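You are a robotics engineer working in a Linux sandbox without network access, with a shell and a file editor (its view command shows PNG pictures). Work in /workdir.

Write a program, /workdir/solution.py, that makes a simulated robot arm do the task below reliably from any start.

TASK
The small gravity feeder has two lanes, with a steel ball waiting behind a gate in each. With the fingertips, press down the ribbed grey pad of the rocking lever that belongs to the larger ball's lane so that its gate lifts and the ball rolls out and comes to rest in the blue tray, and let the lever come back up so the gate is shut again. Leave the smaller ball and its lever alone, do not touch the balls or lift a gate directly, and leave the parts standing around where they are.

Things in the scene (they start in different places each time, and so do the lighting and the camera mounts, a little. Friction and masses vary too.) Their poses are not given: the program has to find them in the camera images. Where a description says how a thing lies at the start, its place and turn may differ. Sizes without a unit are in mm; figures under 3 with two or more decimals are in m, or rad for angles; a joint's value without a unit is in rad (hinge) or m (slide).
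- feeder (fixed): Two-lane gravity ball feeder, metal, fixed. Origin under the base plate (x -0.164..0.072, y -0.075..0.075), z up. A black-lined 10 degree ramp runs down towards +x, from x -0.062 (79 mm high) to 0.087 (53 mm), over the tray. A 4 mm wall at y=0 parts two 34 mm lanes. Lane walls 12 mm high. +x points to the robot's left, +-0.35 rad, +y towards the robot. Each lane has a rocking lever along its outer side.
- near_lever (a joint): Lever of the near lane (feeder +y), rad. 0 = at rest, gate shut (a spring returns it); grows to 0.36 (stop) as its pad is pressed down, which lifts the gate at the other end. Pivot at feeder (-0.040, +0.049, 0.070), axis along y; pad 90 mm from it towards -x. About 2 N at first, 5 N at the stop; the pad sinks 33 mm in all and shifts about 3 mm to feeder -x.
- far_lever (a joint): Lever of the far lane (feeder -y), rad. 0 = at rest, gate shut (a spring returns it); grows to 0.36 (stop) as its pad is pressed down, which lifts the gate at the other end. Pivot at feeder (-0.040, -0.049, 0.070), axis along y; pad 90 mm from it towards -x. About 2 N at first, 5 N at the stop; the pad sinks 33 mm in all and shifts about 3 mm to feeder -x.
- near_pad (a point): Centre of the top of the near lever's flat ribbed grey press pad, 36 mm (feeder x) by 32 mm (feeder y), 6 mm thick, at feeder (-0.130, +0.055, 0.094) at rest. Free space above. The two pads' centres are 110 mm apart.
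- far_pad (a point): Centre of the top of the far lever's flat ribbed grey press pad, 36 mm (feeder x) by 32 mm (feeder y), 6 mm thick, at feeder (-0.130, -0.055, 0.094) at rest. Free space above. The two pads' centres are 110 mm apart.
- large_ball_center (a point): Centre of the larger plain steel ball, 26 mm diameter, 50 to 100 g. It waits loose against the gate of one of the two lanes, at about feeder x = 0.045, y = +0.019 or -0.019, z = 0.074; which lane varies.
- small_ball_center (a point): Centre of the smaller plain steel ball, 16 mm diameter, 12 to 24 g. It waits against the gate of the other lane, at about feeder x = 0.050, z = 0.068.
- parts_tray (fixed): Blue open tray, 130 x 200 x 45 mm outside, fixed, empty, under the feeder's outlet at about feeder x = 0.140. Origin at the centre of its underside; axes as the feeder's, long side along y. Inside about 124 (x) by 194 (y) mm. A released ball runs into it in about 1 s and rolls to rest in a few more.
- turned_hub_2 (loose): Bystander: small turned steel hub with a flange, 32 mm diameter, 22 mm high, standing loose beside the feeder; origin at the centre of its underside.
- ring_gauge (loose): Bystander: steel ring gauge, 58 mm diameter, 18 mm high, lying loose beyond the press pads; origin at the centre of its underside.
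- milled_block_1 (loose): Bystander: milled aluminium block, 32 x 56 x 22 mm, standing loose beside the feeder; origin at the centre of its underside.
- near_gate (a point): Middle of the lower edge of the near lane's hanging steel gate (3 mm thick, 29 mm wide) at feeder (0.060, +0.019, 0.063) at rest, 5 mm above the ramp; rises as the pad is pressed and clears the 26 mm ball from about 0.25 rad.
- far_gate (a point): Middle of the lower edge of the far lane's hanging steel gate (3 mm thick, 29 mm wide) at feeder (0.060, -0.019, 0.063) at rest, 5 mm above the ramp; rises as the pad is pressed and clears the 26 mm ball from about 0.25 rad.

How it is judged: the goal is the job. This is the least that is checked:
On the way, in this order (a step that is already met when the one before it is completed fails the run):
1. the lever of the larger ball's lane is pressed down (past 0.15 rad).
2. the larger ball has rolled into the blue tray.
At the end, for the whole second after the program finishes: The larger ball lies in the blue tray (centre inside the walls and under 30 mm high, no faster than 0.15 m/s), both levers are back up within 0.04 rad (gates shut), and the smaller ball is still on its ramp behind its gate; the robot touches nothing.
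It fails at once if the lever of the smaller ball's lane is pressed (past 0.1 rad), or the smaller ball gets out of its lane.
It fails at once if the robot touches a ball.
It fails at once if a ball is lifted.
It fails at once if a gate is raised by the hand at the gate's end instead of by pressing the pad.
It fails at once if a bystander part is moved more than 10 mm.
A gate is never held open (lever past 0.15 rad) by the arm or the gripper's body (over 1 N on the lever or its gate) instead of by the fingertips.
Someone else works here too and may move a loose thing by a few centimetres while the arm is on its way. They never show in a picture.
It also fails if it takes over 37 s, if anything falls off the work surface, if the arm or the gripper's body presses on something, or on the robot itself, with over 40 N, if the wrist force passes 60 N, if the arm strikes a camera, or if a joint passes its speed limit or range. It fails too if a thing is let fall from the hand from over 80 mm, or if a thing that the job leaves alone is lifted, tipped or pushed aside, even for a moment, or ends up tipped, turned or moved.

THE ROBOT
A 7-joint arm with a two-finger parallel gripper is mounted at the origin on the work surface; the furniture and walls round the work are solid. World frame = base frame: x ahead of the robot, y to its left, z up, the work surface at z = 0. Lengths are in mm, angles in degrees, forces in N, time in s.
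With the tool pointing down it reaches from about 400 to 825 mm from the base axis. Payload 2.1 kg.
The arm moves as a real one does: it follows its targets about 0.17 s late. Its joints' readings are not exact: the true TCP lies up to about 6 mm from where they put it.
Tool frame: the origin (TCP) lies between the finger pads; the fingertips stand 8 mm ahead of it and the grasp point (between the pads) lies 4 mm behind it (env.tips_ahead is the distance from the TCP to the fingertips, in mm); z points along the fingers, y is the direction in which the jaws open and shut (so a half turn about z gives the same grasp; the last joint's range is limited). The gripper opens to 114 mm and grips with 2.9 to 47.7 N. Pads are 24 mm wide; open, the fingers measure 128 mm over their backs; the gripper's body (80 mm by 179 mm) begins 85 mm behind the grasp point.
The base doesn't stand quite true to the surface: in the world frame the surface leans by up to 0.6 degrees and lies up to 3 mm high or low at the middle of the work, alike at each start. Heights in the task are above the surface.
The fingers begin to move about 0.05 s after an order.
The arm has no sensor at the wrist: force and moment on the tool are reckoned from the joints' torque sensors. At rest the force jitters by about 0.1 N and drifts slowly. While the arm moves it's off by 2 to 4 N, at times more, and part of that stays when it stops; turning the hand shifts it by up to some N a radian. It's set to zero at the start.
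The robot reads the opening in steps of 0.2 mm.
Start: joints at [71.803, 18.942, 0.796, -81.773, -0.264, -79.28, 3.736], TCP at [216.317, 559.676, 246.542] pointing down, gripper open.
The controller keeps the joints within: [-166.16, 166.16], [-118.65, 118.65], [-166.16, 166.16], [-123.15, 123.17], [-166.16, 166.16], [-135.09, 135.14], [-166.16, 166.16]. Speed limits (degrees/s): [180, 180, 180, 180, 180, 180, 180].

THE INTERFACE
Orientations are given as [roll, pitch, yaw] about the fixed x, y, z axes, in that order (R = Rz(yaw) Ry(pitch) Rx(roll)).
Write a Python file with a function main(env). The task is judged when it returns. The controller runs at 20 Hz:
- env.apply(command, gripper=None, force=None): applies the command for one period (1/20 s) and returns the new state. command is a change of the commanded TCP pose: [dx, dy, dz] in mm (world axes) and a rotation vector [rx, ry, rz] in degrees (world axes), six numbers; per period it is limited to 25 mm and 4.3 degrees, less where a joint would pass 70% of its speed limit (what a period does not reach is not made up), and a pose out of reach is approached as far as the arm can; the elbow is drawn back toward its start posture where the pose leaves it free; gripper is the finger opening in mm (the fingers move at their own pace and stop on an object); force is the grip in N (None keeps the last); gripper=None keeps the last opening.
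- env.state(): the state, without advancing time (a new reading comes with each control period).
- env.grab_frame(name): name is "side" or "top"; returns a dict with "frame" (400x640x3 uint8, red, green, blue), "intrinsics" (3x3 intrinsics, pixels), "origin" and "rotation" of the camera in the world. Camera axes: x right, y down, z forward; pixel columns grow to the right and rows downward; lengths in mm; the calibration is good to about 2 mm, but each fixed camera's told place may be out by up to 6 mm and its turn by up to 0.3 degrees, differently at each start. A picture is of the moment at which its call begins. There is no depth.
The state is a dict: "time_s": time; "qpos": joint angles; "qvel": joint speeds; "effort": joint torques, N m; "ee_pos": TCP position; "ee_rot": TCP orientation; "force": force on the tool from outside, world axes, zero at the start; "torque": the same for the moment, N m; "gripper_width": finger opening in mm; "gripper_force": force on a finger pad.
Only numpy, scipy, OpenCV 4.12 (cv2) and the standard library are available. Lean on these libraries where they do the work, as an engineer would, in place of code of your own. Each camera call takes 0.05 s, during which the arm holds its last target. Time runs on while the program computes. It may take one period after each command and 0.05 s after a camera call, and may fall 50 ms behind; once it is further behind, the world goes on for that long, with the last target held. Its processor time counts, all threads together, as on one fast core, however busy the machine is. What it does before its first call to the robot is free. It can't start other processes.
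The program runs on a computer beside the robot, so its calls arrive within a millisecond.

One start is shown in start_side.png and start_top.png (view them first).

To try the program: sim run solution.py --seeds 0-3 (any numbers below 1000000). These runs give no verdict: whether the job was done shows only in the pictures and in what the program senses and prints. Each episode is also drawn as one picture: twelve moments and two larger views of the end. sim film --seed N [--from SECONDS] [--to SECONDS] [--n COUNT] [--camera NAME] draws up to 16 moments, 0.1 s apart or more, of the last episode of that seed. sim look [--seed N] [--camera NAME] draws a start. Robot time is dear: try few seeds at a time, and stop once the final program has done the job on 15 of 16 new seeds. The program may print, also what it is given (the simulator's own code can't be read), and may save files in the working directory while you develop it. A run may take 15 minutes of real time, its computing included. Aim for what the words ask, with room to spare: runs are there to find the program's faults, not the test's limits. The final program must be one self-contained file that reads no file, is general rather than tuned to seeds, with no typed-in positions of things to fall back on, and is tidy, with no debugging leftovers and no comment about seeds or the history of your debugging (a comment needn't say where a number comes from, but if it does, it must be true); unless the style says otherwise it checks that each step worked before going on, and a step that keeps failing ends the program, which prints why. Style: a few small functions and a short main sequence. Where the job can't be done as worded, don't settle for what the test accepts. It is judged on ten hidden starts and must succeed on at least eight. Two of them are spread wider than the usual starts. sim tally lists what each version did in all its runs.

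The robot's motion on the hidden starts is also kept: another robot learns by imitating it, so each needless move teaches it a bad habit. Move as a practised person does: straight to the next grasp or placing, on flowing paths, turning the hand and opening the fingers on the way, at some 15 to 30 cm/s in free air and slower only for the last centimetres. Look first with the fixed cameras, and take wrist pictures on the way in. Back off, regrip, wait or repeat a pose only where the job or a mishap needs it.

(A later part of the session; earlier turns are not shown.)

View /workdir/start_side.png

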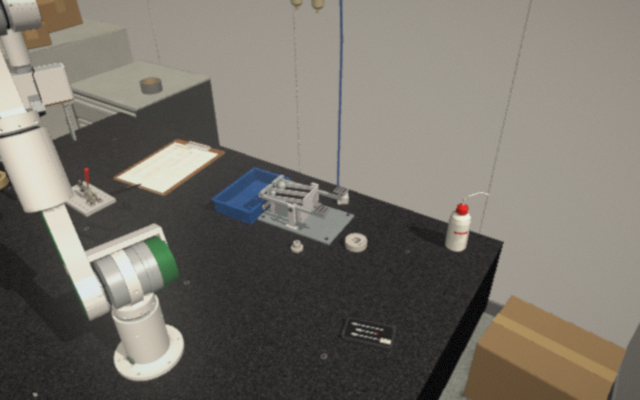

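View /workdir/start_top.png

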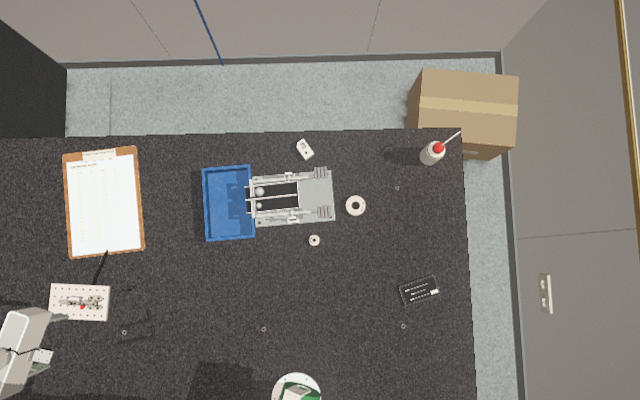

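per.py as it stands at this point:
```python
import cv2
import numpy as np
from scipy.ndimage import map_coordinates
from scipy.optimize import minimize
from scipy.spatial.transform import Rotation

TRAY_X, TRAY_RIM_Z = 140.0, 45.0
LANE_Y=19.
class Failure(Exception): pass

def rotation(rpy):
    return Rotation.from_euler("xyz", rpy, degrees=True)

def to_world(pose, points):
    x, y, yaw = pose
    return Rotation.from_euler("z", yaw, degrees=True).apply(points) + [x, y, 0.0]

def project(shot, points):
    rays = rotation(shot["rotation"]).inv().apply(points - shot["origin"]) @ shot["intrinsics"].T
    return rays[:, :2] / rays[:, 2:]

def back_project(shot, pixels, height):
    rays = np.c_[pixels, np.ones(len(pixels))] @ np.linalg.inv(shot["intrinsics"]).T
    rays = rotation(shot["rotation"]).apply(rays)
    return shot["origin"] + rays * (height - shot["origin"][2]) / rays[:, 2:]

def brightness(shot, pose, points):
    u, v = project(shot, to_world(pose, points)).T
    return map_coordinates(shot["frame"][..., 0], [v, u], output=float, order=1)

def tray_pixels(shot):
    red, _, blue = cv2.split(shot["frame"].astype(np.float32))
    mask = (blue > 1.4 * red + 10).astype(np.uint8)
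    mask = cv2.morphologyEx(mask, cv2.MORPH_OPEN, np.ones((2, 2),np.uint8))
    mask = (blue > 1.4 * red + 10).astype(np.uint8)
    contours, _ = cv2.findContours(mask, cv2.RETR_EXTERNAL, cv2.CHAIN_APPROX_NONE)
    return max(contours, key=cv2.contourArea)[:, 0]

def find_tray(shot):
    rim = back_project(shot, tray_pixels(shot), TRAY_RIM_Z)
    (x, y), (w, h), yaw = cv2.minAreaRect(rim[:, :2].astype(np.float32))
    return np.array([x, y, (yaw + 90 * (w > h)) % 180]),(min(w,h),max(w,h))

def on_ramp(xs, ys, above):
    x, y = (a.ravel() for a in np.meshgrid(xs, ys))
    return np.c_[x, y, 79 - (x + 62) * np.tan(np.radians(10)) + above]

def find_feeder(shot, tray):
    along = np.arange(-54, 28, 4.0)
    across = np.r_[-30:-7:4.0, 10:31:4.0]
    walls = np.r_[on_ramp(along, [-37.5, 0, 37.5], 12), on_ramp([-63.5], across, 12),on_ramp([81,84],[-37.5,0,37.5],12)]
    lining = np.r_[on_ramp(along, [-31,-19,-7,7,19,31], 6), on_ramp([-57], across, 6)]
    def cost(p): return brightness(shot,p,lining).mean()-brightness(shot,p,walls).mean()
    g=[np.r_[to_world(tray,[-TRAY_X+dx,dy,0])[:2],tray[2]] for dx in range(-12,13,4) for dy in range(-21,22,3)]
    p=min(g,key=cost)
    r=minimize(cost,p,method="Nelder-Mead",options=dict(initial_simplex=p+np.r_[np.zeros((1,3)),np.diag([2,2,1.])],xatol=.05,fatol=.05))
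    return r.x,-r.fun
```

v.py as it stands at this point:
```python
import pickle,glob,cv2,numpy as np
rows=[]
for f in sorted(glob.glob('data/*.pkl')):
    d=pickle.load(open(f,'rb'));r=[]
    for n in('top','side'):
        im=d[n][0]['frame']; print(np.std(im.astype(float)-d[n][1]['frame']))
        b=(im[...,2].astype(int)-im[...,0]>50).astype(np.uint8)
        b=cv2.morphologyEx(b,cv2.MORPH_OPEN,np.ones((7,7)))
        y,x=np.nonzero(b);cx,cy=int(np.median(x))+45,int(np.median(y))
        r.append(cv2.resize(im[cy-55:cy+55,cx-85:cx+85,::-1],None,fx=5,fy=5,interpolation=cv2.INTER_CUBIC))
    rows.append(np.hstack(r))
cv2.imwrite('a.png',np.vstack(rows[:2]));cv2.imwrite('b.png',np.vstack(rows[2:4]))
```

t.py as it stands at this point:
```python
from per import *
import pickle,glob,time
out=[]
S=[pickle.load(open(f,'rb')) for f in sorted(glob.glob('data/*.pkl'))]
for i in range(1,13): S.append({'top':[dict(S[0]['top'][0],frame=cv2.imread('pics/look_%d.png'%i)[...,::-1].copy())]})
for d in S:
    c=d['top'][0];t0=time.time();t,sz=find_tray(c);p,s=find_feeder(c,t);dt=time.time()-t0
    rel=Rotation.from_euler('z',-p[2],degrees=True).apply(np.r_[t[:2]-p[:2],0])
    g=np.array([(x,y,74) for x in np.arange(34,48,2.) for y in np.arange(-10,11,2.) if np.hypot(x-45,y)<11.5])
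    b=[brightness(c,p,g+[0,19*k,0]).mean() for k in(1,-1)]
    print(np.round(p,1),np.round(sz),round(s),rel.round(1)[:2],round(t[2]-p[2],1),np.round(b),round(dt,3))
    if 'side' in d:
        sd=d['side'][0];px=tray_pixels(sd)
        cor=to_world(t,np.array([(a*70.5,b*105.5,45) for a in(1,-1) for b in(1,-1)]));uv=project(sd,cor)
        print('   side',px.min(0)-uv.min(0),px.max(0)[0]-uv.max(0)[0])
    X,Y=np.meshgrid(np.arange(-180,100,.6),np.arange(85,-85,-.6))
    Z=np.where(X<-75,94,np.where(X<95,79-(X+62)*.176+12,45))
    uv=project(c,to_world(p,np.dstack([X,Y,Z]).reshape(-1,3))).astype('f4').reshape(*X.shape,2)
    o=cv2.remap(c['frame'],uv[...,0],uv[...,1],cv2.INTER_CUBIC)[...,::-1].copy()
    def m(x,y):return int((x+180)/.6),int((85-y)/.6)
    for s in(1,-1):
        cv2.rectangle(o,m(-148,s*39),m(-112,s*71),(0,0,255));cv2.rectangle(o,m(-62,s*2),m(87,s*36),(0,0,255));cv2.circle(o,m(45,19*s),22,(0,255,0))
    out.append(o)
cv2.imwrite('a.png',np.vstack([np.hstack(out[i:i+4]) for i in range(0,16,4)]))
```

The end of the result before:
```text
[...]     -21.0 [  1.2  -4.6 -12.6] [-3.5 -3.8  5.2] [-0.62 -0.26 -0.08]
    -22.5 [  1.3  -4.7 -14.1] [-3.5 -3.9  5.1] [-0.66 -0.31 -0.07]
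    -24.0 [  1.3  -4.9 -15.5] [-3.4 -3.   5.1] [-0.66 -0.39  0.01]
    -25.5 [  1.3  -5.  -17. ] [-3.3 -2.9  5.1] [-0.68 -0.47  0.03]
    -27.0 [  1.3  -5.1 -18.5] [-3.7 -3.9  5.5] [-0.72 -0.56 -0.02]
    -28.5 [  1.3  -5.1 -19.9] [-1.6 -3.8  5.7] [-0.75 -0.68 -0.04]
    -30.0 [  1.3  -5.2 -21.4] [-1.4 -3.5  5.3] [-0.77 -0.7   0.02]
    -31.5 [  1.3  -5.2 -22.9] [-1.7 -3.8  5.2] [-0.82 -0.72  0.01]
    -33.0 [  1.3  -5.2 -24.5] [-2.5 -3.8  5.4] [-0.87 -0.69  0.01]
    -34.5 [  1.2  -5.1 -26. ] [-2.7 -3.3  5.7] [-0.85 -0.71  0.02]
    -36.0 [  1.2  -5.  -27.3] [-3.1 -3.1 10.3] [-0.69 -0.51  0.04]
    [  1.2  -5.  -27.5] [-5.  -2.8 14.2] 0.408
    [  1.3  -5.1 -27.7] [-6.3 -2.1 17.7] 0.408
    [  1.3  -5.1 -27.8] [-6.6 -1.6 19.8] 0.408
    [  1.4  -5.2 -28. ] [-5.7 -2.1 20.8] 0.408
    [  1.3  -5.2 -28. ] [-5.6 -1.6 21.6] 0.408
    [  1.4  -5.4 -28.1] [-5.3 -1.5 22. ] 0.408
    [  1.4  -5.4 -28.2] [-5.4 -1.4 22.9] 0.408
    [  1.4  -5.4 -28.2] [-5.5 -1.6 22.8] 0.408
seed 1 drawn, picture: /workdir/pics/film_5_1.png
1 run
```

```bash
cd /workdir; cat > v2.py <<'E'
from per import *
import pickle,glob
p,t,lane,L,F=pickle.load(open(sorted(glob.glob('log/exp*'))[-1],'rb'))
rows=[]
for i in (1,2,6,7):
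    r=[]
    for c in F[i][1:3]:
        u,v=project(c,to_world(p,np.array([[-30,0,110.]])))[0].astype(int)
        o=cv2.resize(c['frame'][v-55:v+45,u-95:u+85,::-1],None,fx=5,fy=5,interpolation=cv2.INTER_CUBIC)
        q=(project(c,F[i][3]['ee_pos'][None]-[0,0,8])[0]-[u-95,v-55]+.5)*5
        cv2.circle(o,tuple(q.astype(int)),3,(0,0,255),-1);r.append(o)
    rows.append(np.hstack(r))
cv2.imwrite('a.png',np.vstack(rows))
for q,s in L[:80:4]:print(q.round(1),s['ee_pos'].round(1),s['force'].round(1),s['ee_rot'].round(1))
o=[]
for f in F[1:]:
    c=f[1];u,v=project(c,to_world(p,np.array([[90,0,40.]])))[0].astype(int)
    o.append(cv2.resize(c['frame'][v-50:v+50,u-50:u+50,::-1],None,fx=3,fy=3,interpolation=cv2.INTER_CUBIC))
cv2.imwrite('b.png',np.vstack([np.hstack(o[i:i+6]) for i in range(0,30,6)]))
E
python3 v2.py
```

View /workdir/a.png

View /workdir/b.png

View /workdir/pics/film_5_1.png

```text
[216.5 561.1 243.9] [216.  561.3 243.9] [-0.2 -0.  -0. ] [-179.9    0.    68.9]
[227.7 556.1 243.9] [216.7 560.6 244. ] [0.2 1.1 0.2] [-1.8e+02  1.0e-01  6.9e+01]
[252.1 544.4 243.9] [232.1 553.2 244.9] [-0.7  0.4 -0.1] [1.8e+02 1.0e-01 6.8e+01]
[286.9 525.1 243.8] [260.1 539.  246.2] [-1.4  1.6 -1.2] [180.    0.   66.1]
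[329.  497.5 243.6] [297.1 517.8 246.9] [-1.5  1.9 -0. ] [180.   -0.   63.6]
[375.2 460.7 242.8] [340.5 488.7 247.7] [-1.4  0.9 -1.2] [180.   -0.2  60.6]
[421.9 414.7 241.1] [387.5 450.8 248.6] [-1.7  0.3 -0.2] [179.9  -0.4  57.2]
[465.9 360.2 238.1] [433.9 402.8 247.7] [-1.2  1.3 -0.1] [179.9  -0.5  53.3]
[504.3 298.5 233.2] [476.9 346.5 245. ] [-2.4  0.1 -0.5] [179.9  -0.6  49.2]
[534.9 232.  226. ] [513.9 283.4 239.6] [-1.9  0.7 -0.1] [179.9  -0.6  44.8]
[556.7 163.5 216.3] [543.4 214.8 231.8] [-2.6  1.2 -0.5] [179.8  -0.6  40.3]
[569.5  95.9 204.1] [563.1 146.  221.6] [-1.9  0.5 -0.4] [179.8  -0.6  36.1]
[574.   32.4 190. ] [574.  79. 209.] [-2.7  0.4  0.3] [179.8  -0.6  32. ]
[572.1 -24.5 174.8] [577.   16.5 194.6] [-2.7 -0.1 -0.1] [179.7  -0.6  28.2]
[566.1 -72.3 159.8] [573.9 -38.7 179.4] [-4.9 -0.2  0.8] [179.7  -0.6  24.9]
[ 558.6 -109.4  146.5] [567.3 -84.6 164.8] [-3.8  0.7 -0. ] [179.7  -0.5  22.1]
[ 552.1 -134.2  136.8] [ 559.3 -120.2  152.2] [-4.9 -0.1 -0. ] [179.7  -0.5  19.8]
[ 548.7 -145.3  132.2] [ 552.2 -140.   140.6] [-3.1  1.3 -0.6] [179.9  -0.2  18.4]
[ 548.6 -145.8  132. ] [ 549.5 -146.5  135.4] [-4.2  0.7 -0.9] [ 1.799e+02 -1.000e-01  1.800e+01]
[ 548.6 -145.8  132. ] [ 548.9 -146.8  132.8] [-4.6  0.6  0.4] [-1.8e+02  1.0e-01  1.8e+01]
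```

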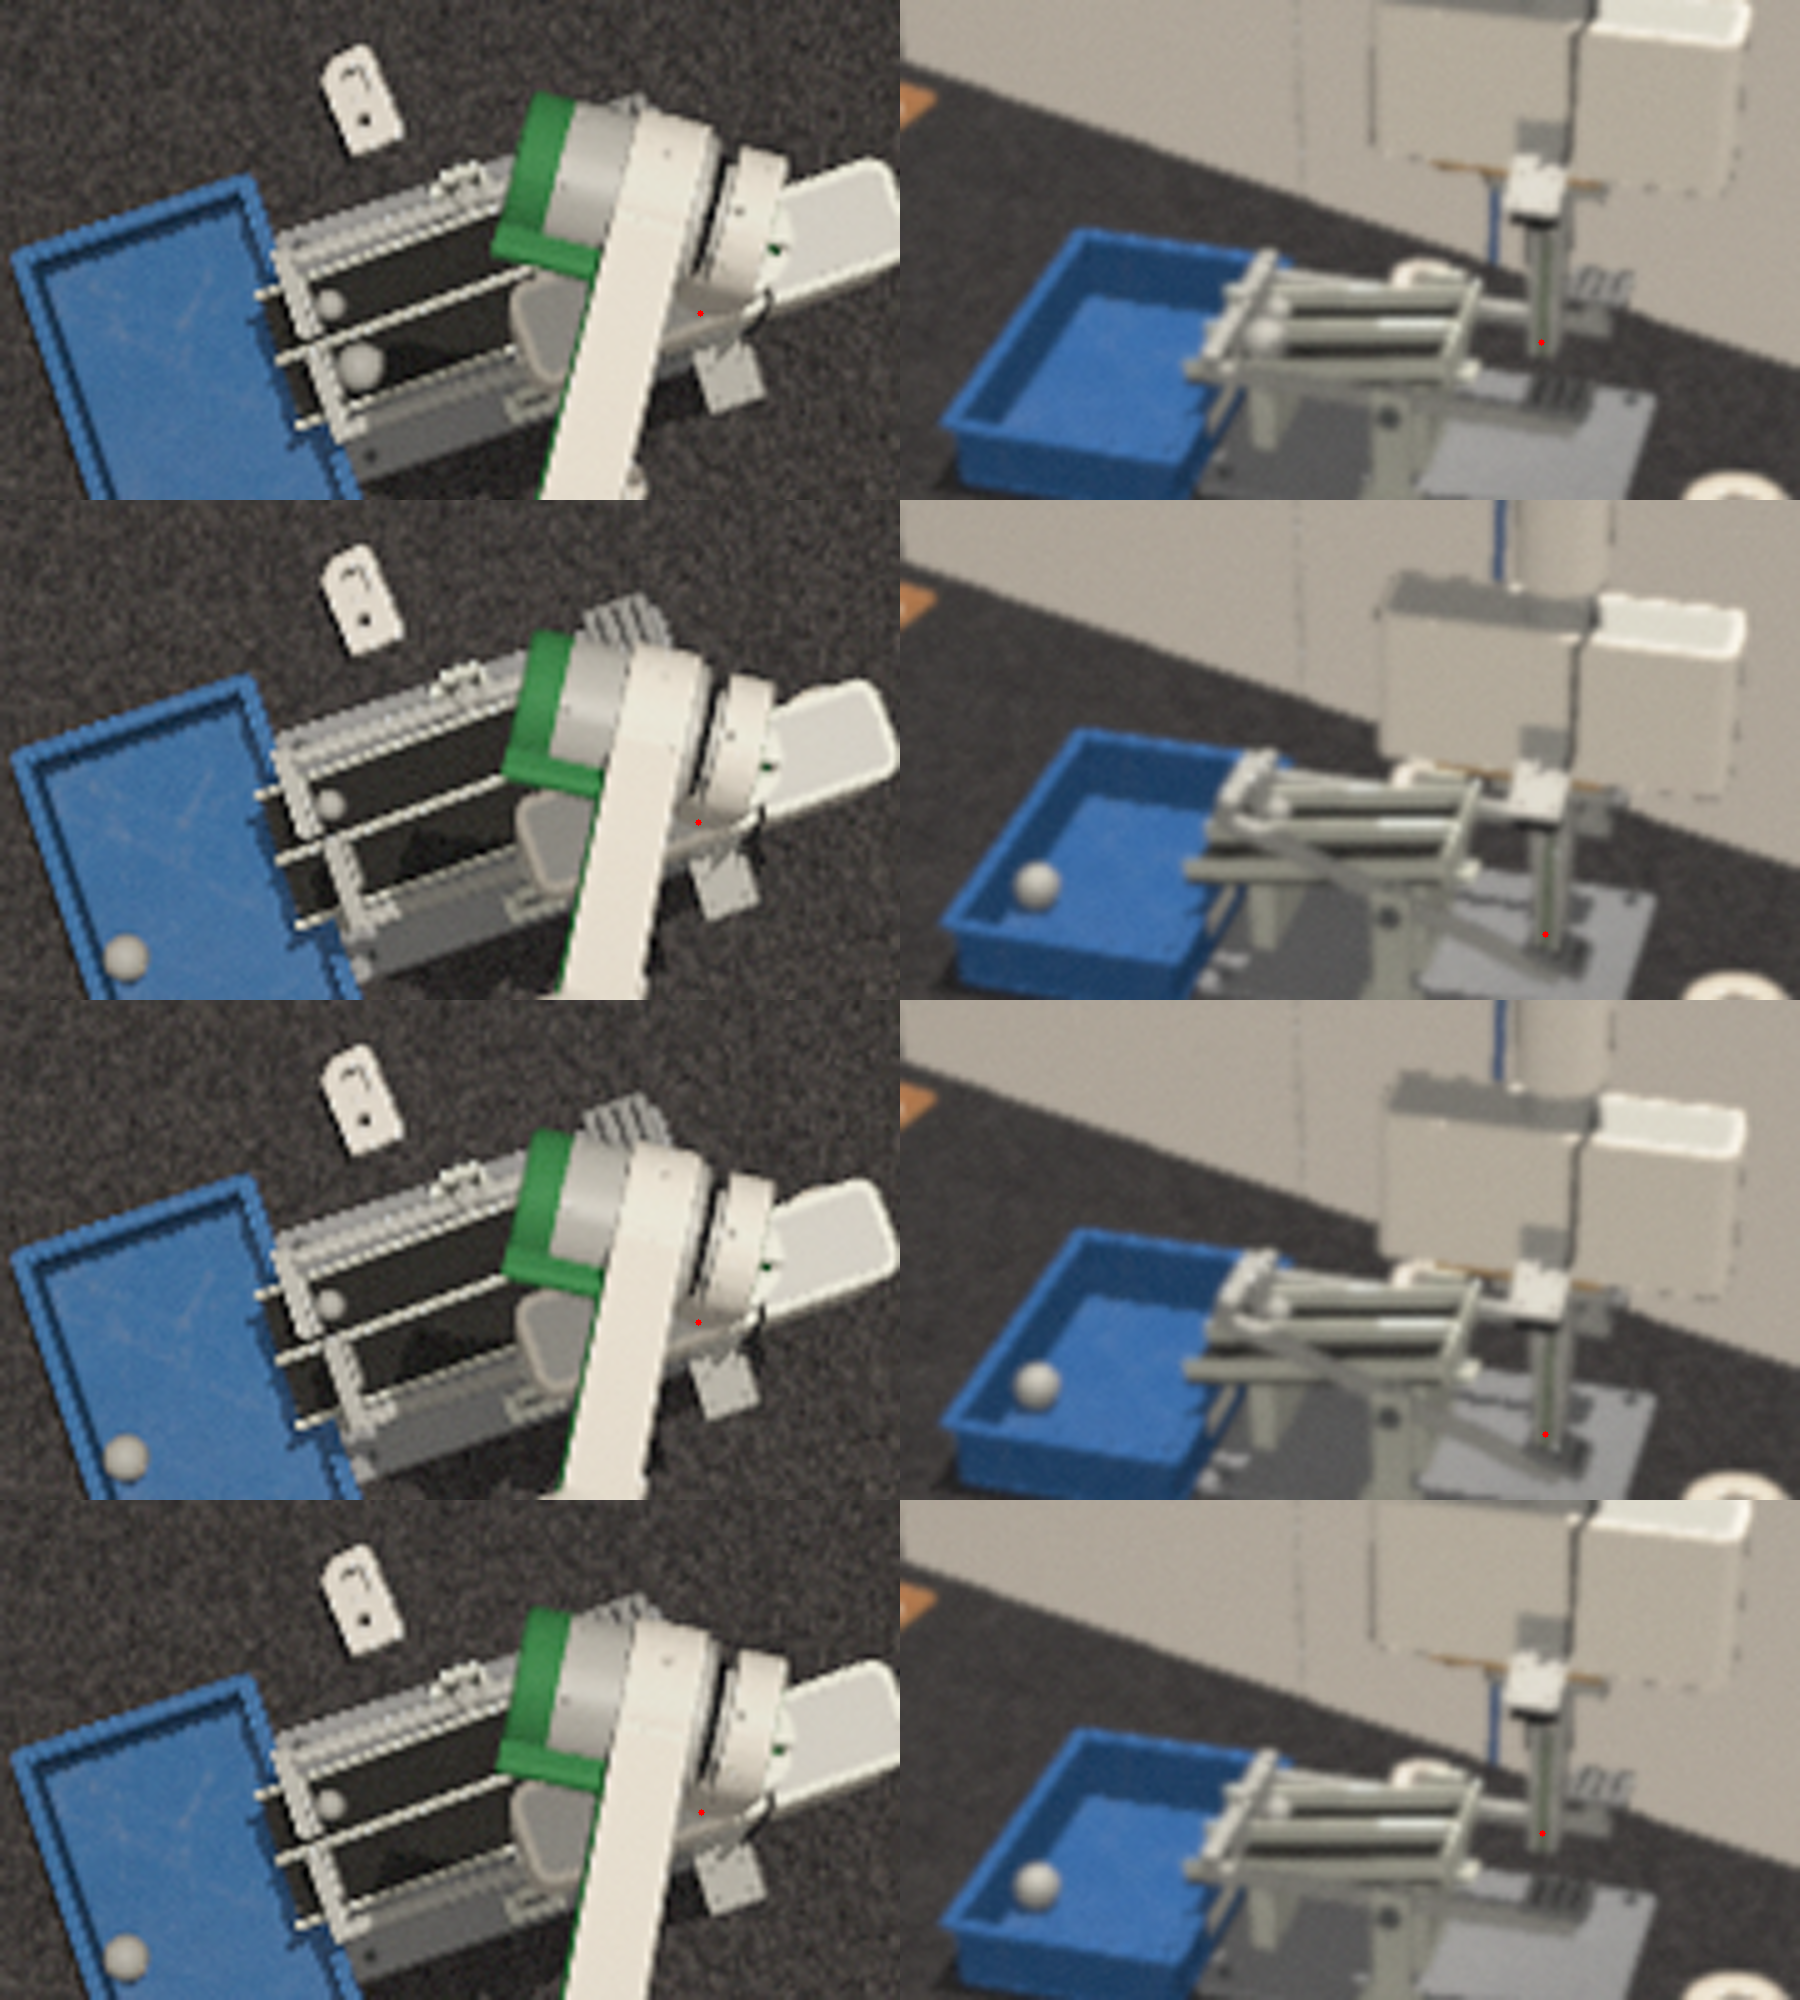

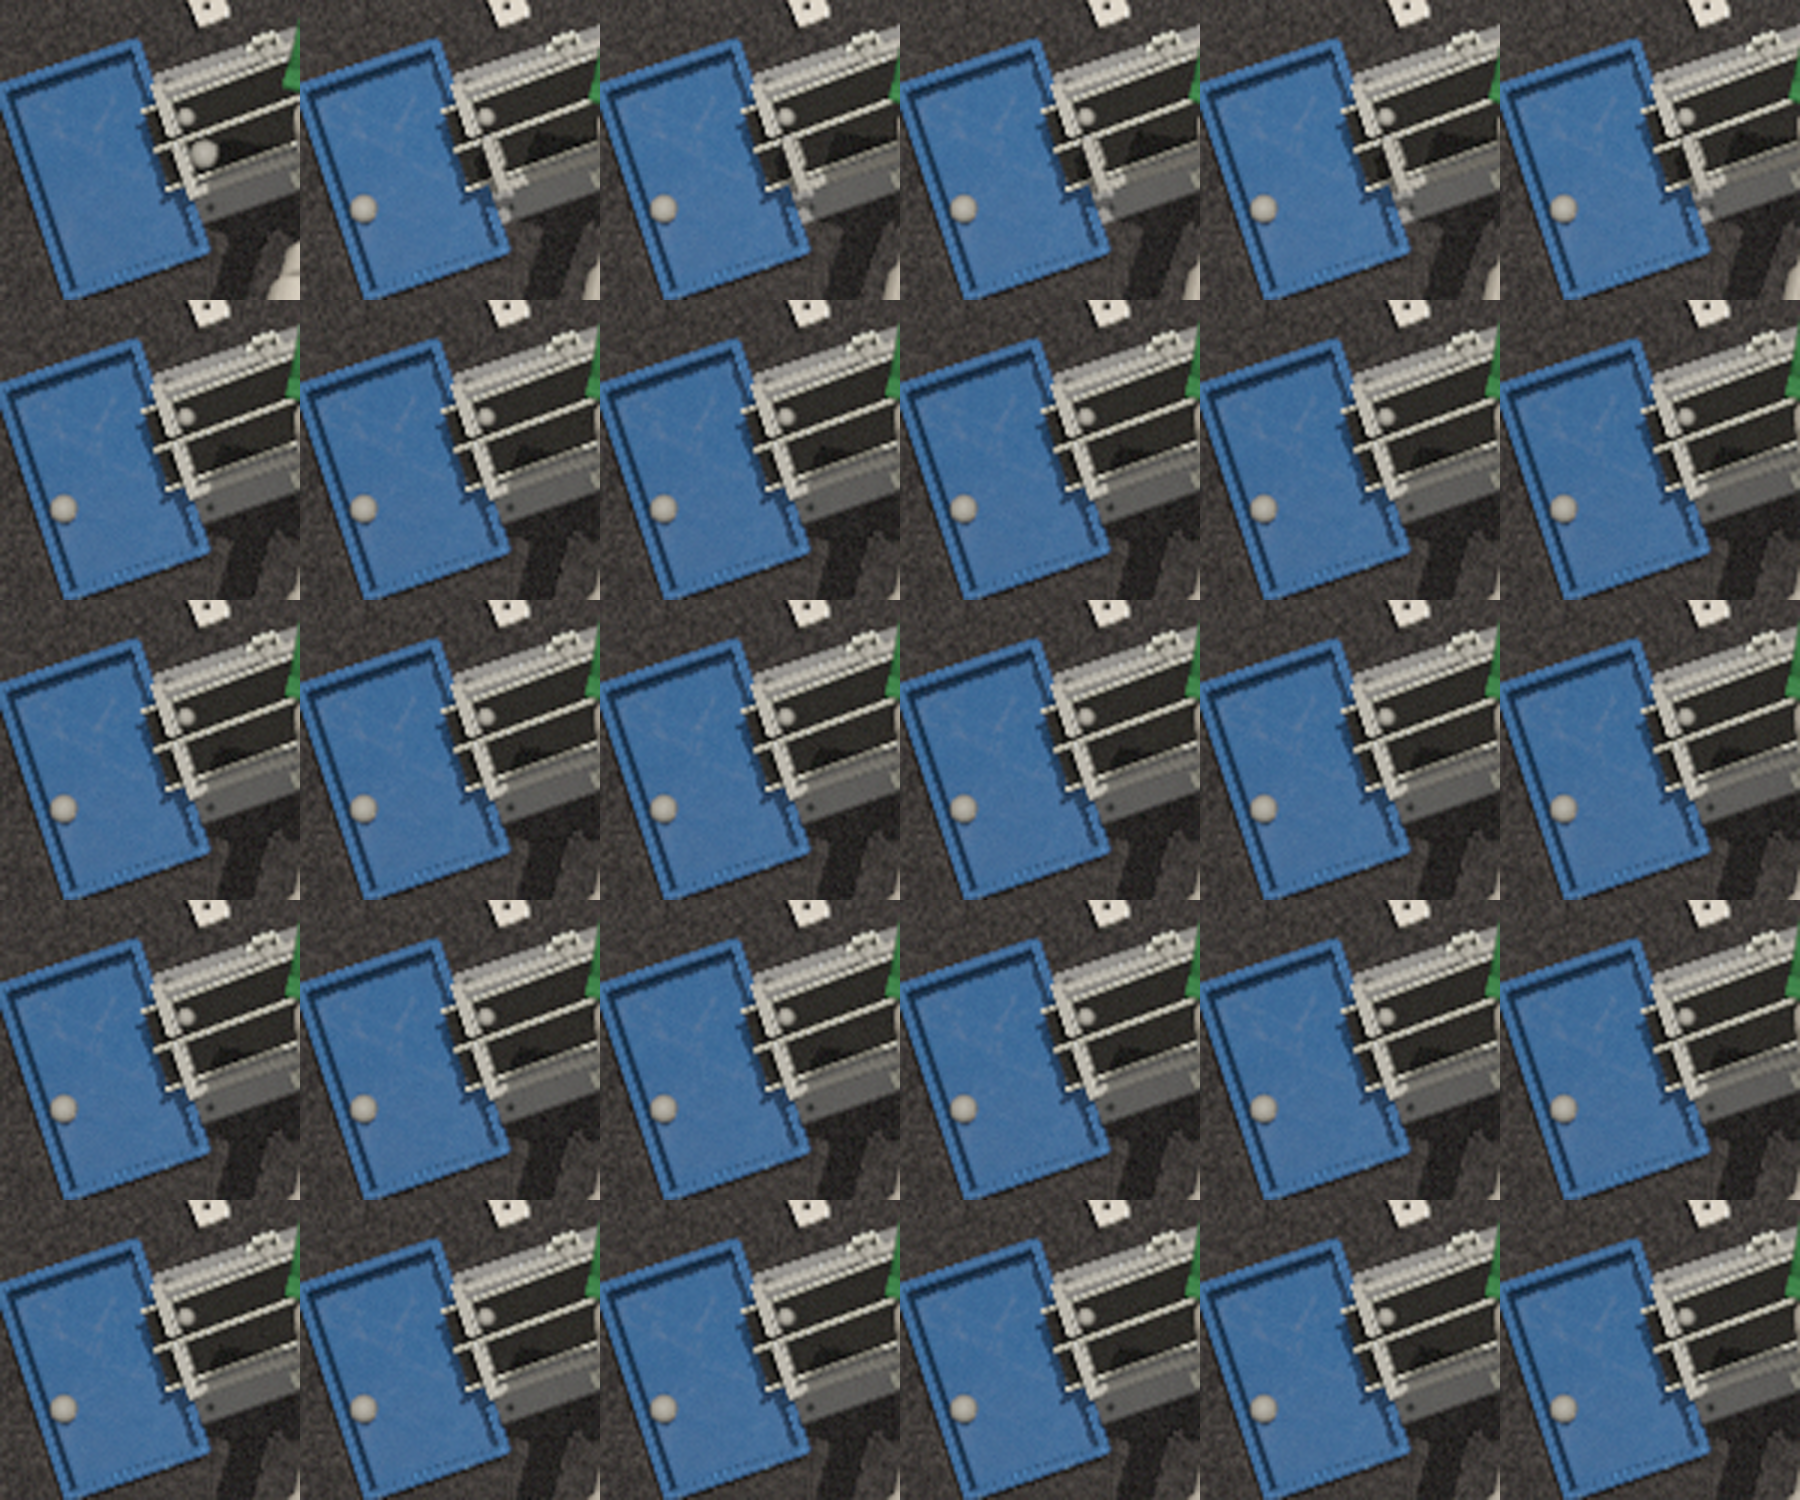

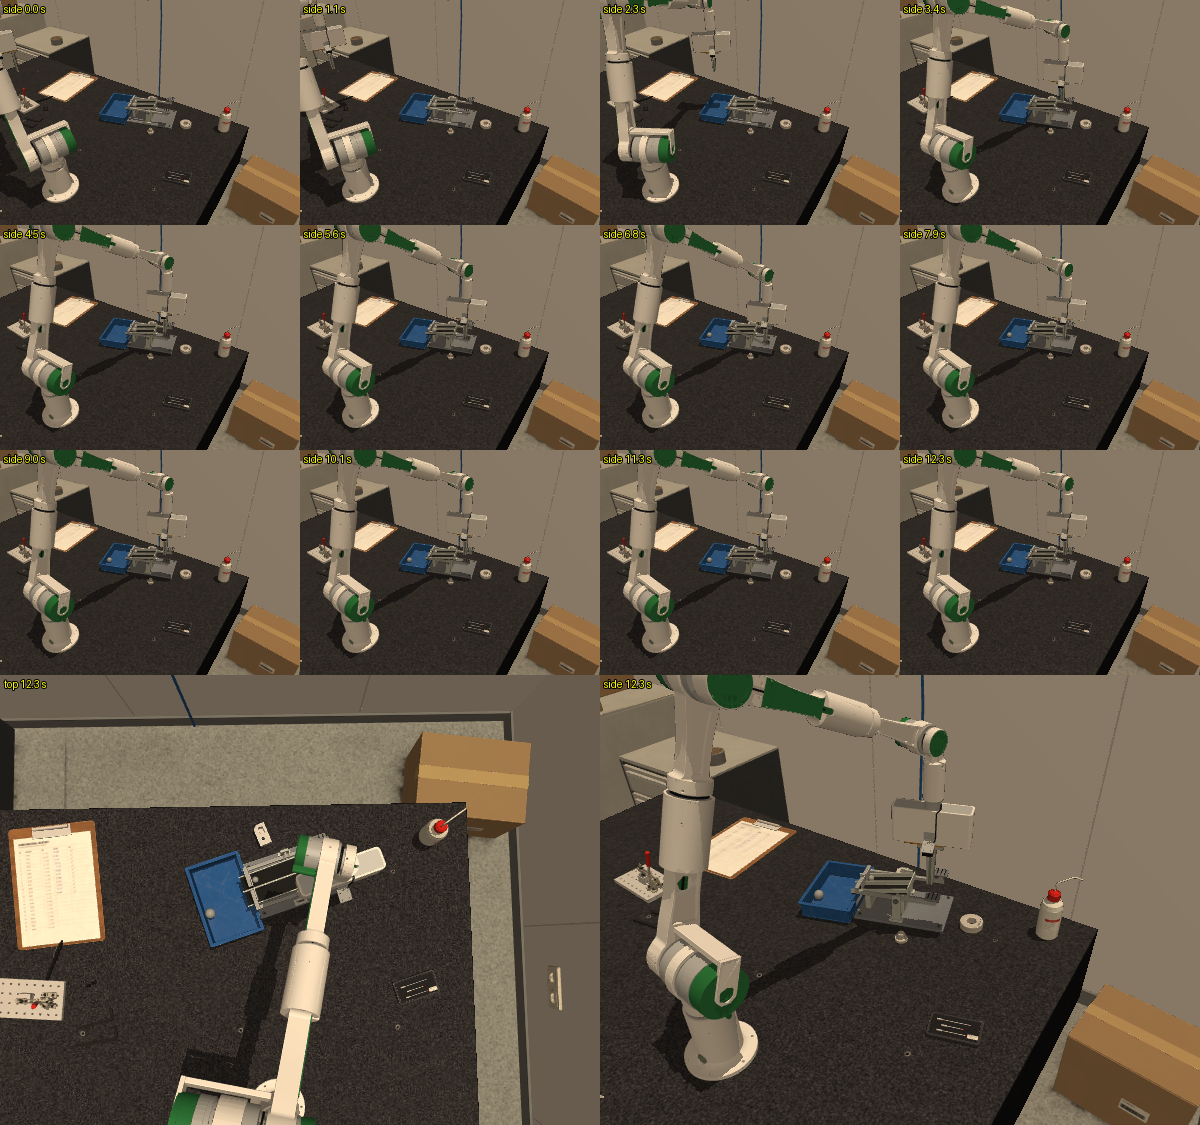

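```bash
cd /workdir; cat > solution.py <<'E'
"""Release the larger ball of the two-lane feeder into the tray by pressing its lever's pad.

Lengths are in mm, angles in degrees, forces in N. A pose is (x, y, yaw) on the work surface.
A lane is +1 (near, feeder +y) or -1 (far).
"""
import cv2
import numpy as np
from scipy.ndimage import map_coordinates
from scipy.optimize import minimize
from scipy.spatial.transform import Rotation

# Geometry, in the feeder's frame.
PAD = np.array([-130.0, 55.0, 94.0])
LARGE_BALL = np.array([45.0, 19.0, 74.0])
SMALL_BALL = np.array([50.0, 19.0, 68.0])
GATE_BAR = np.array([65.0, 19.0, 95.0])
PAD_DRIFT = np.array([-0.1, 0.0, -1.0])  # the pad's travel per mm that it sinks
TRAY_X, RIM_Z = 140.0, 45.0
RIM_HALF_X, RIM_HALF_Y = 72.0, 107.0

# Motion.
PERIOD = 0.05
TRAVEL_SPEED, LIFT_SPEED, PRESS_SPEED = 280.0, 150.0, 40.0
ACCELERATION = 450.0
FEEL_RANGE = 16.0  # the slow stroke starts this far above the pad
STROKE = 27.0  # opens the gate past the ball and ends short of the lever's stop
STOP_FORCE = 10.0  # more than the spring gives: the lever is on its stop
CLEARANCE = 40.0


class Failure(Exception):
    """A step did not work."""


# ---------------------------------------------------------------- seeing

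def rotation(rpy):
    return Rotation.from_euler("xyz", rpy, degrees=True)


def to_world(pose, points):
    return rotation([0, 0, pose[2]]).apply(points) + [pose[0], pose[1], 0.0]


def in_lane(point, lane):
    return point * [1, lane, 1]


def grid(xs, ys, z):
    return np.array([(x, y, z) for x in xs for y in ys], float)


def on_ramp(xs, ys, height):
    points = grid(xs, ys, height)
    points[:, 2] += 79 - (points[:, 0] + 62) * np.tan(np.radians(10))
    return points


def sample(shot, image, pose, points):
    """Mean value of a one-channel image at points given in the frame `pose`."""
    rays = rotation(shot["rotation"]).inv().apply(to_world(pose, points) - shot["origin"])
    u, v, w = shot["intrinsics"] @ rays.T
    return map_coordinates(image, [v / w, u / w], output=float, order=1).mean()


def back_project(shot, pixels, height):
    rays = np.c_[pixels, np.ones(len(pixels))] @ np.linalg.inv(shot["intrinsics"]).T
    rays = rotation(shot["rotation"]).apply(rays)
    return shot["origin"] + rays * (height - shot["origin"][2]) / rays[:, 2:]


def grey(shot):
    return cv2.cvtColor(shot["frame"], cv2.COLOR_RGB2GRAY)


def blue(shot):
    return (shot["frame"][..., 2] > 1.4 * shot["frame"][..., 0] + 10).astype(np.uint8)


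def fit_pose(shot, image, guesses, light, dark, steps):
    """The pose that best puts `light` on high image values and `dark` on low, and its contrast."""
    def cost(pose):
        return sample(shot, image, pose, dark) - sample(shot, image, pose, light)

    start = min(guesses, key=cost)
    simplex = np.vstack([start, start + np.diag(steps)])
    best = minimize(cost, start, method="Nelder-Mead",
                    options={"initial_simplex": simplex, "xatol": 0.1, "fatol": 0.1})
    return best.x, -best.fun


def find_tray(top):
    """The tray's pose from the blue outline of its rim."""
    outlines, _ = cv2.findContours(blue(top), cv2.RETR_EXTERNAL, cv2.CHAIN_APPROX_NONE)
    for outline in sorted(outlines, key=cv2.contourArea, reverse=True)[:3]:
        rim = back_project(top, outline[:, 0], RIM_Z)[:, :2]
        (x, y), size, yaw = cv2.minAreaRect(rim.astype(np.float32))
        if np.allclose(sorted(size), [2 * RIM_HALF_X, 2 * RIM_HALF_Y], atol=20):
            return np.array([x, y, (yaw + 90 * (size[0] > size[1])) % 180])
    raise Failure("the blue tray is not in sight")


def find_feeder(top, tray):
    """The feeder's pose from its bright lane walls and black lining, sought beside the tray."""
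    along, across = np.arange(-54, 28, 4), np.r_[-30:-7:4, 10:31:4]
    walls = np.r_[on_ramp(np.r_[along, 81, 84], [-37.5, 0, 37.5], 12), on_ramp([-63.5], across, 12)]
    lining = np.r_[on_ramp(along, [-31, -19, -7, 7, 19, 31], 6), on_ramp([-57], across, 6)]
    places = to_world(tray, grid(np.arange(-12, 13, 4) - TRAY_X, np.arange(-27, 28, 3), 0))
    guesses = [np.array([x, y, tray[2]]) for x, y, _ in places]
    feeder, contrast = fit_pose(top, grey(top), guesses, walls, lining, [2, 2, 1])
    if contrast < 50:
        raise Failure("the feeder's lanes are not in sight")
    return feeder


def camera_correction(top, side, tray):
    """The shift that splits the two cameras' disagreement about where the tray is."""
    def rim_band(offsets):
        """Points along the two rim edges that the side camera sees against the background."""
        return np.r_[grid(RIM_HALF_X + offsets, np.arange(-80, 81, 8), RIM_Z),
                     grid(np.arange(-24, 57, 4), -RIM_HALF_Y - offsets, RIM_Z)]

    offsets = np.array([1.5, 4, 8, 14, 22])
    seen, contrast = fit_pose(side, blue(side), [tray], rim_band(-offsets), rim_band(offsets), [8, 8, 1])
    gap = np.r_[seen[:2] - tray[:2], 0]
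    if contrast < 0.6 or np.linalg.norm(gap) > 35:
        print("The side view of the tray is unclear; going by the top camera alone.")
        return np.zeros(3)
    rays = [np.r_[tray[:2], RIM_Z] - shot["origin"] for shot in (top, side)]
    trust_top, trust_side = ((np.eye(3) - np.outer(r, r) / (r @ r))[:2, :2] for r in rays)
    return np.r_[np.linalg.solve(trust_top + trust_side, trust_side @ gap[:2]), 0]


def shine(top, feeder, centre, half_x, half_y):
    """How much brighter than the lining a small level patch over a lane is."""
    image = grey(top)
    patch = centre + grid(np.linspace(-half_x, half_x, 7), np.linspace(-half_y, half_y, 7), 0)
    lining = on_ramp(np.arange(10, 27, 4), [centre[1]], 0)
    return sample(top, image, feeder, patch) - sample(top, image, feeder, lining)


def large_ball_lane(top, feeder):
    """The lane in which steel covers the spot that only the larger ball reaches."""
    near, far = (shine(top, feeder, in_lane(LARGE_BALL - [6, 0, 0], lane), 3, 7) for lane in (1, -1))
    if max(near, far) < 30 or min(near, far) > 0.6 * max(near, far):
        raise Failure("cannot tell which ball is the larger")
    return 1 if near > far else -1


def survey(env):
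    """The top picture, the feeder's pose in it, the lane to open and the cameras' correction."""
    for _ in range(3):
        top = env.grab_frame("top")
        try:
            tray = find_tray(top)
            feeder = find_feeder(top, tray)
            lane = large_ball_lane(top, feeder)
            return top, feeder, lane, camera_correction(top, env.grab_frame("side"), tray)
        except Failure as failure:
            reason = failure
    raise reason


def ball_in_tray(top, empty):
    """Where a ball-sized bright spot covers what was blue in the picture `empty`, or None."""
    brighter = cv2.subtract(top["frame"][..., 0], empty["frame"][..., 0]) > 25
    covered = cv2.morphologyEx(blue(empty) & ~blue(top) & brighter, cv2.MORPH_OPEN, np.ones((3, 3)))
    _, _, stats, centres = cv2.connectedComponentsWithStats(covered)
    spots = [i for i, area in enumerate(stats[:, cv2.CC_STAT_AREA]) if 25 < area < 130]
    return back_project(top, centres[spots], 16.0)[0] if len(spots) == 1 else None


def wait_for(env, condition, timeout):
    """Whether the condition comes true of a top picture within the time."""
    deadline = env.state()["time_s"] + timeout
    while env.state()["time_s"] < deadline:
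        if condition(env.grab_frame("top")):
            return True
    return False


# ---------------------------------------------------------------- moving

class Hand:
    """Commands the TCP by absolute targets, with the fingers shut."""

    def __init__(self, env):
        self.env = env
        self.state = env.state()
        self.target = self.state["ee_pos"].copy()

    def step(self, target, turn=(0, 0, 0)):
        self.state = self.env.apply(np.r_[target - self.target, turn], gripper=0.0, force=20.0)
        self.target = target

    def follow(self, path, top_speed, end_speed=0.0, turn=np.zeros(3)):
        """Run along a polyline from rest, making the turn (a rotation vector) on the way."""
        marks = np.r_[0, np.cumsum(np.linalg.norm(np.diff(path, axis=0), axis=1))]
        done = speed = 0.0
        while done < marks[-1]:
            left = marks[-1] - done
            speed = min(speed + ACCELERATION * PERIOD, top_speed, np.sqrt(end_speed**2 + ACCELERATION * left))
            done += speed * PERIOD
            target = np.array([np.interp(done, marks, axis) for axis in path.T])
            self.step(target, turn * min(speed * PERIOD, left) / marks[-1])
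            yield


def swing_path(start, goal):
    """A curve round the base that keeps its height at first and ends going straight down."""
    t = np.linspace(0, 1, 200)
    across = 1 - (1 - t) ** 2
    radius = np.interp(across, [0, 1], [np.hypot(*p[:2]) for p in (start, goal)])
    bearing = np.interp(across, [0, 1], [np.arctan2(p[1], p[0]) for p in (start, goal)])
    height = np.interp(t**2, [0, 1], [start[2], goal[2]])
    return np.c_[radius * np.cos(bearing), radius * np.sin(bearing), height]
E
python3 - <<'E'
from solution import *
import pickle,glob,time
S=[pickle.load(open(f,'rb')) for f in sorted(glob.glob('data/*.pkl'))]
for d in S:
  for i in range(2):
    c=d['top'][i];t=find_tray(c);t0=time.time();print(camera_correction(c,d['side'][i],t).round(1),time.time()-t0)
print('bottle',back_project(S[0]['top'][0],np.array([[432,153.]]),60))
c=S[0]['top'][0];r=c['frame'].astype(int);m=(r[...,0]>1.9*r[...,1])&(r[...,0]>120);m[:,:380]=0;y,x=np.nonzero(m)
s=S[0]['side'][0];r=s['frame'].astype(int);m=(r[...,0]>2.5*r[...,1])&(r[...,0]>120);m[:,:380]=0;y2,x2=np.nonzero(m)
for z in(100,120,140,160):print(z,back_project(c,np.array([[x.mean(),y.mean()]]),z),back_project(s,np.array([[x2.mean(),y2.min()+3]]),z))
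for i in range(1,13): S.append({'top':[dict(S[0]['top'][0],frame=cv2.imread('pics/look_%d.png'%i)[...,::-1].copy())]})
for d in S:
    c=d['top'][0];p=find_feeder(c,find_tray(c));l=large_ball_lane(c,p)
    print([round(shine(c,p,in_lane(LARGE_BALL-[6,0,0],k),3,7)) for k in(l,-l)],[round(shine(c,p,np.array([x,19*l,95.]),1,7)) for x in range(57,76,2)], round(shine(c,p,in_lane(SMALL_BALL,-l),3,3)))
p,t,l,L,F=pickle.load(open(sorted(glob.glob('log/exp*'))[-1],'rb'))
for f in F[:9]:
    c=f[1];print(ball_in_tray(c,F[0][1]),[round(shine(c,p,np.array([x,19*l,95.]),1,7)) for x in range(57,76,2)])
E
```

```text
[0.4 0.3 0. ] 0.006155490875244141
[0.3 0.3 0. ] 0.005422353744506836
[ 2.8 -6.3  0. ] 0.007369041442871094
[ 2.9 -6.3  0. ] 0.007252693176269531
[0.5 3.7 0. ] 0.006349325180053711
[0.5 3.6 0. ] 0.006475925445556641
[-5.7  1.9  0. ] 0.0066874027252197266
[-5.7  1.9  0. ] 0.006859302520751953
bottle [[ 655.81308966 -405.94377703   60.        ]]
100 [[ 667.86814351 -414.52310071  100.        ]] [[ 720.33305629 -397.99637233  100.        ]]
120 [[ 664.07480045 -408.96965633  120.        ]] [[ 690.97764558 -405.0837641   120.        ]]
140 [[ 660.28145739 -403.41621196  140.        ]] [[ 661.62223486 -412.17115587  140.        ]]
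160 [[ 656.48811433 -397.86276758  160.        ]] [[ 632.26682415 -419.25854763  160.        ]]
[126, 2] [98, 111, 154, 177, 179, 179, 175, 115, 16, -5] 146
[135, 9] [96, 131, 151, 155, 158, 156, 130, 38, -20, -14] 146
[114, 1] [106, 153, 165, 165, 168, 161, 108, 28, -1, 1] 125
[124, 10] [123, 162, 169, 169, 168, 150, 80, 8, -6, -2] 150
[125, 5] [83, 129, 167, 176, 180, 177, 150, 61, -2, -6] 161
[143, 18] [117, 161, 172, 186, 190, 175, 97, 9, -7, -4] 165
[121, 5] [82, 117, 145, 155, 161, 157, 129, 43, -6, -3] 140
[93, 0] [81, 85, 121, 161, 169, 172, 171, 155, 81, 4] 127
[141, 3] [95, 143, 174, 181, 187, 185, 160, 64, -8, -7] 168
[138, 9] [109, 149, 169, 176, 179, 174, 127, 28, -7, -3] 156
[120, 2] [88, 121, 138, 144, 150, 147, 123, 38, -19, -14] 131
[104, -10] [79, 102, 150, 172, 175, 177, 173, 140, 52, -1] 103
[153, 21] [157, 188, 195, 200, 195, 147, 37, -7, -4, 6] 172
[122, 5] [92, 131, 156, 159, 165, 161, 127, 39, -6, -6] 141
[126, 1] [91, 112, 151, 162, 165, 170, 165, 119, 28, -6] 153
[123, 0] [69, 95, 141, 160, 166, 168, 160, 107, 20, -8] 150
None [95, 130, 151, 155, 158, 156, 131, 41, -19, -15]
None [97, 131, 150, 154, 158, 156, 132, 53, 2, 5]
[485.19139391 170.6022817   16.        ] [144, 116, 41, -2, -6, -3, 1, 5, 13, 15]
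[485.05966887 170.77623851  16.        ] [142, 114, 40, -3, -7, -5, -1, 4, 10, 10]
[485.19139391 170.6022817   16.        ] [145, 116, 42, -1, -4, -1, 2, 7, 12, 13]
[485.19139391 170.6022817   16.        ] [142, 113, 39, -4, -7, -3, -2, 3, 10, 12]
[485.19139391 170.6022817   16.        ] [144, 115, 40, -3, -6, -3, -1, 5, 10, 12]
[485.05966887 170.77623851  16.        ] [71, 121, 141, 143, 147, 145, 122, 42, -12, -7]
[484.86808256 170.70531581  16.        ] [70, 120, 140, 143, 146, 144, 121, 41, -9, -6]
```

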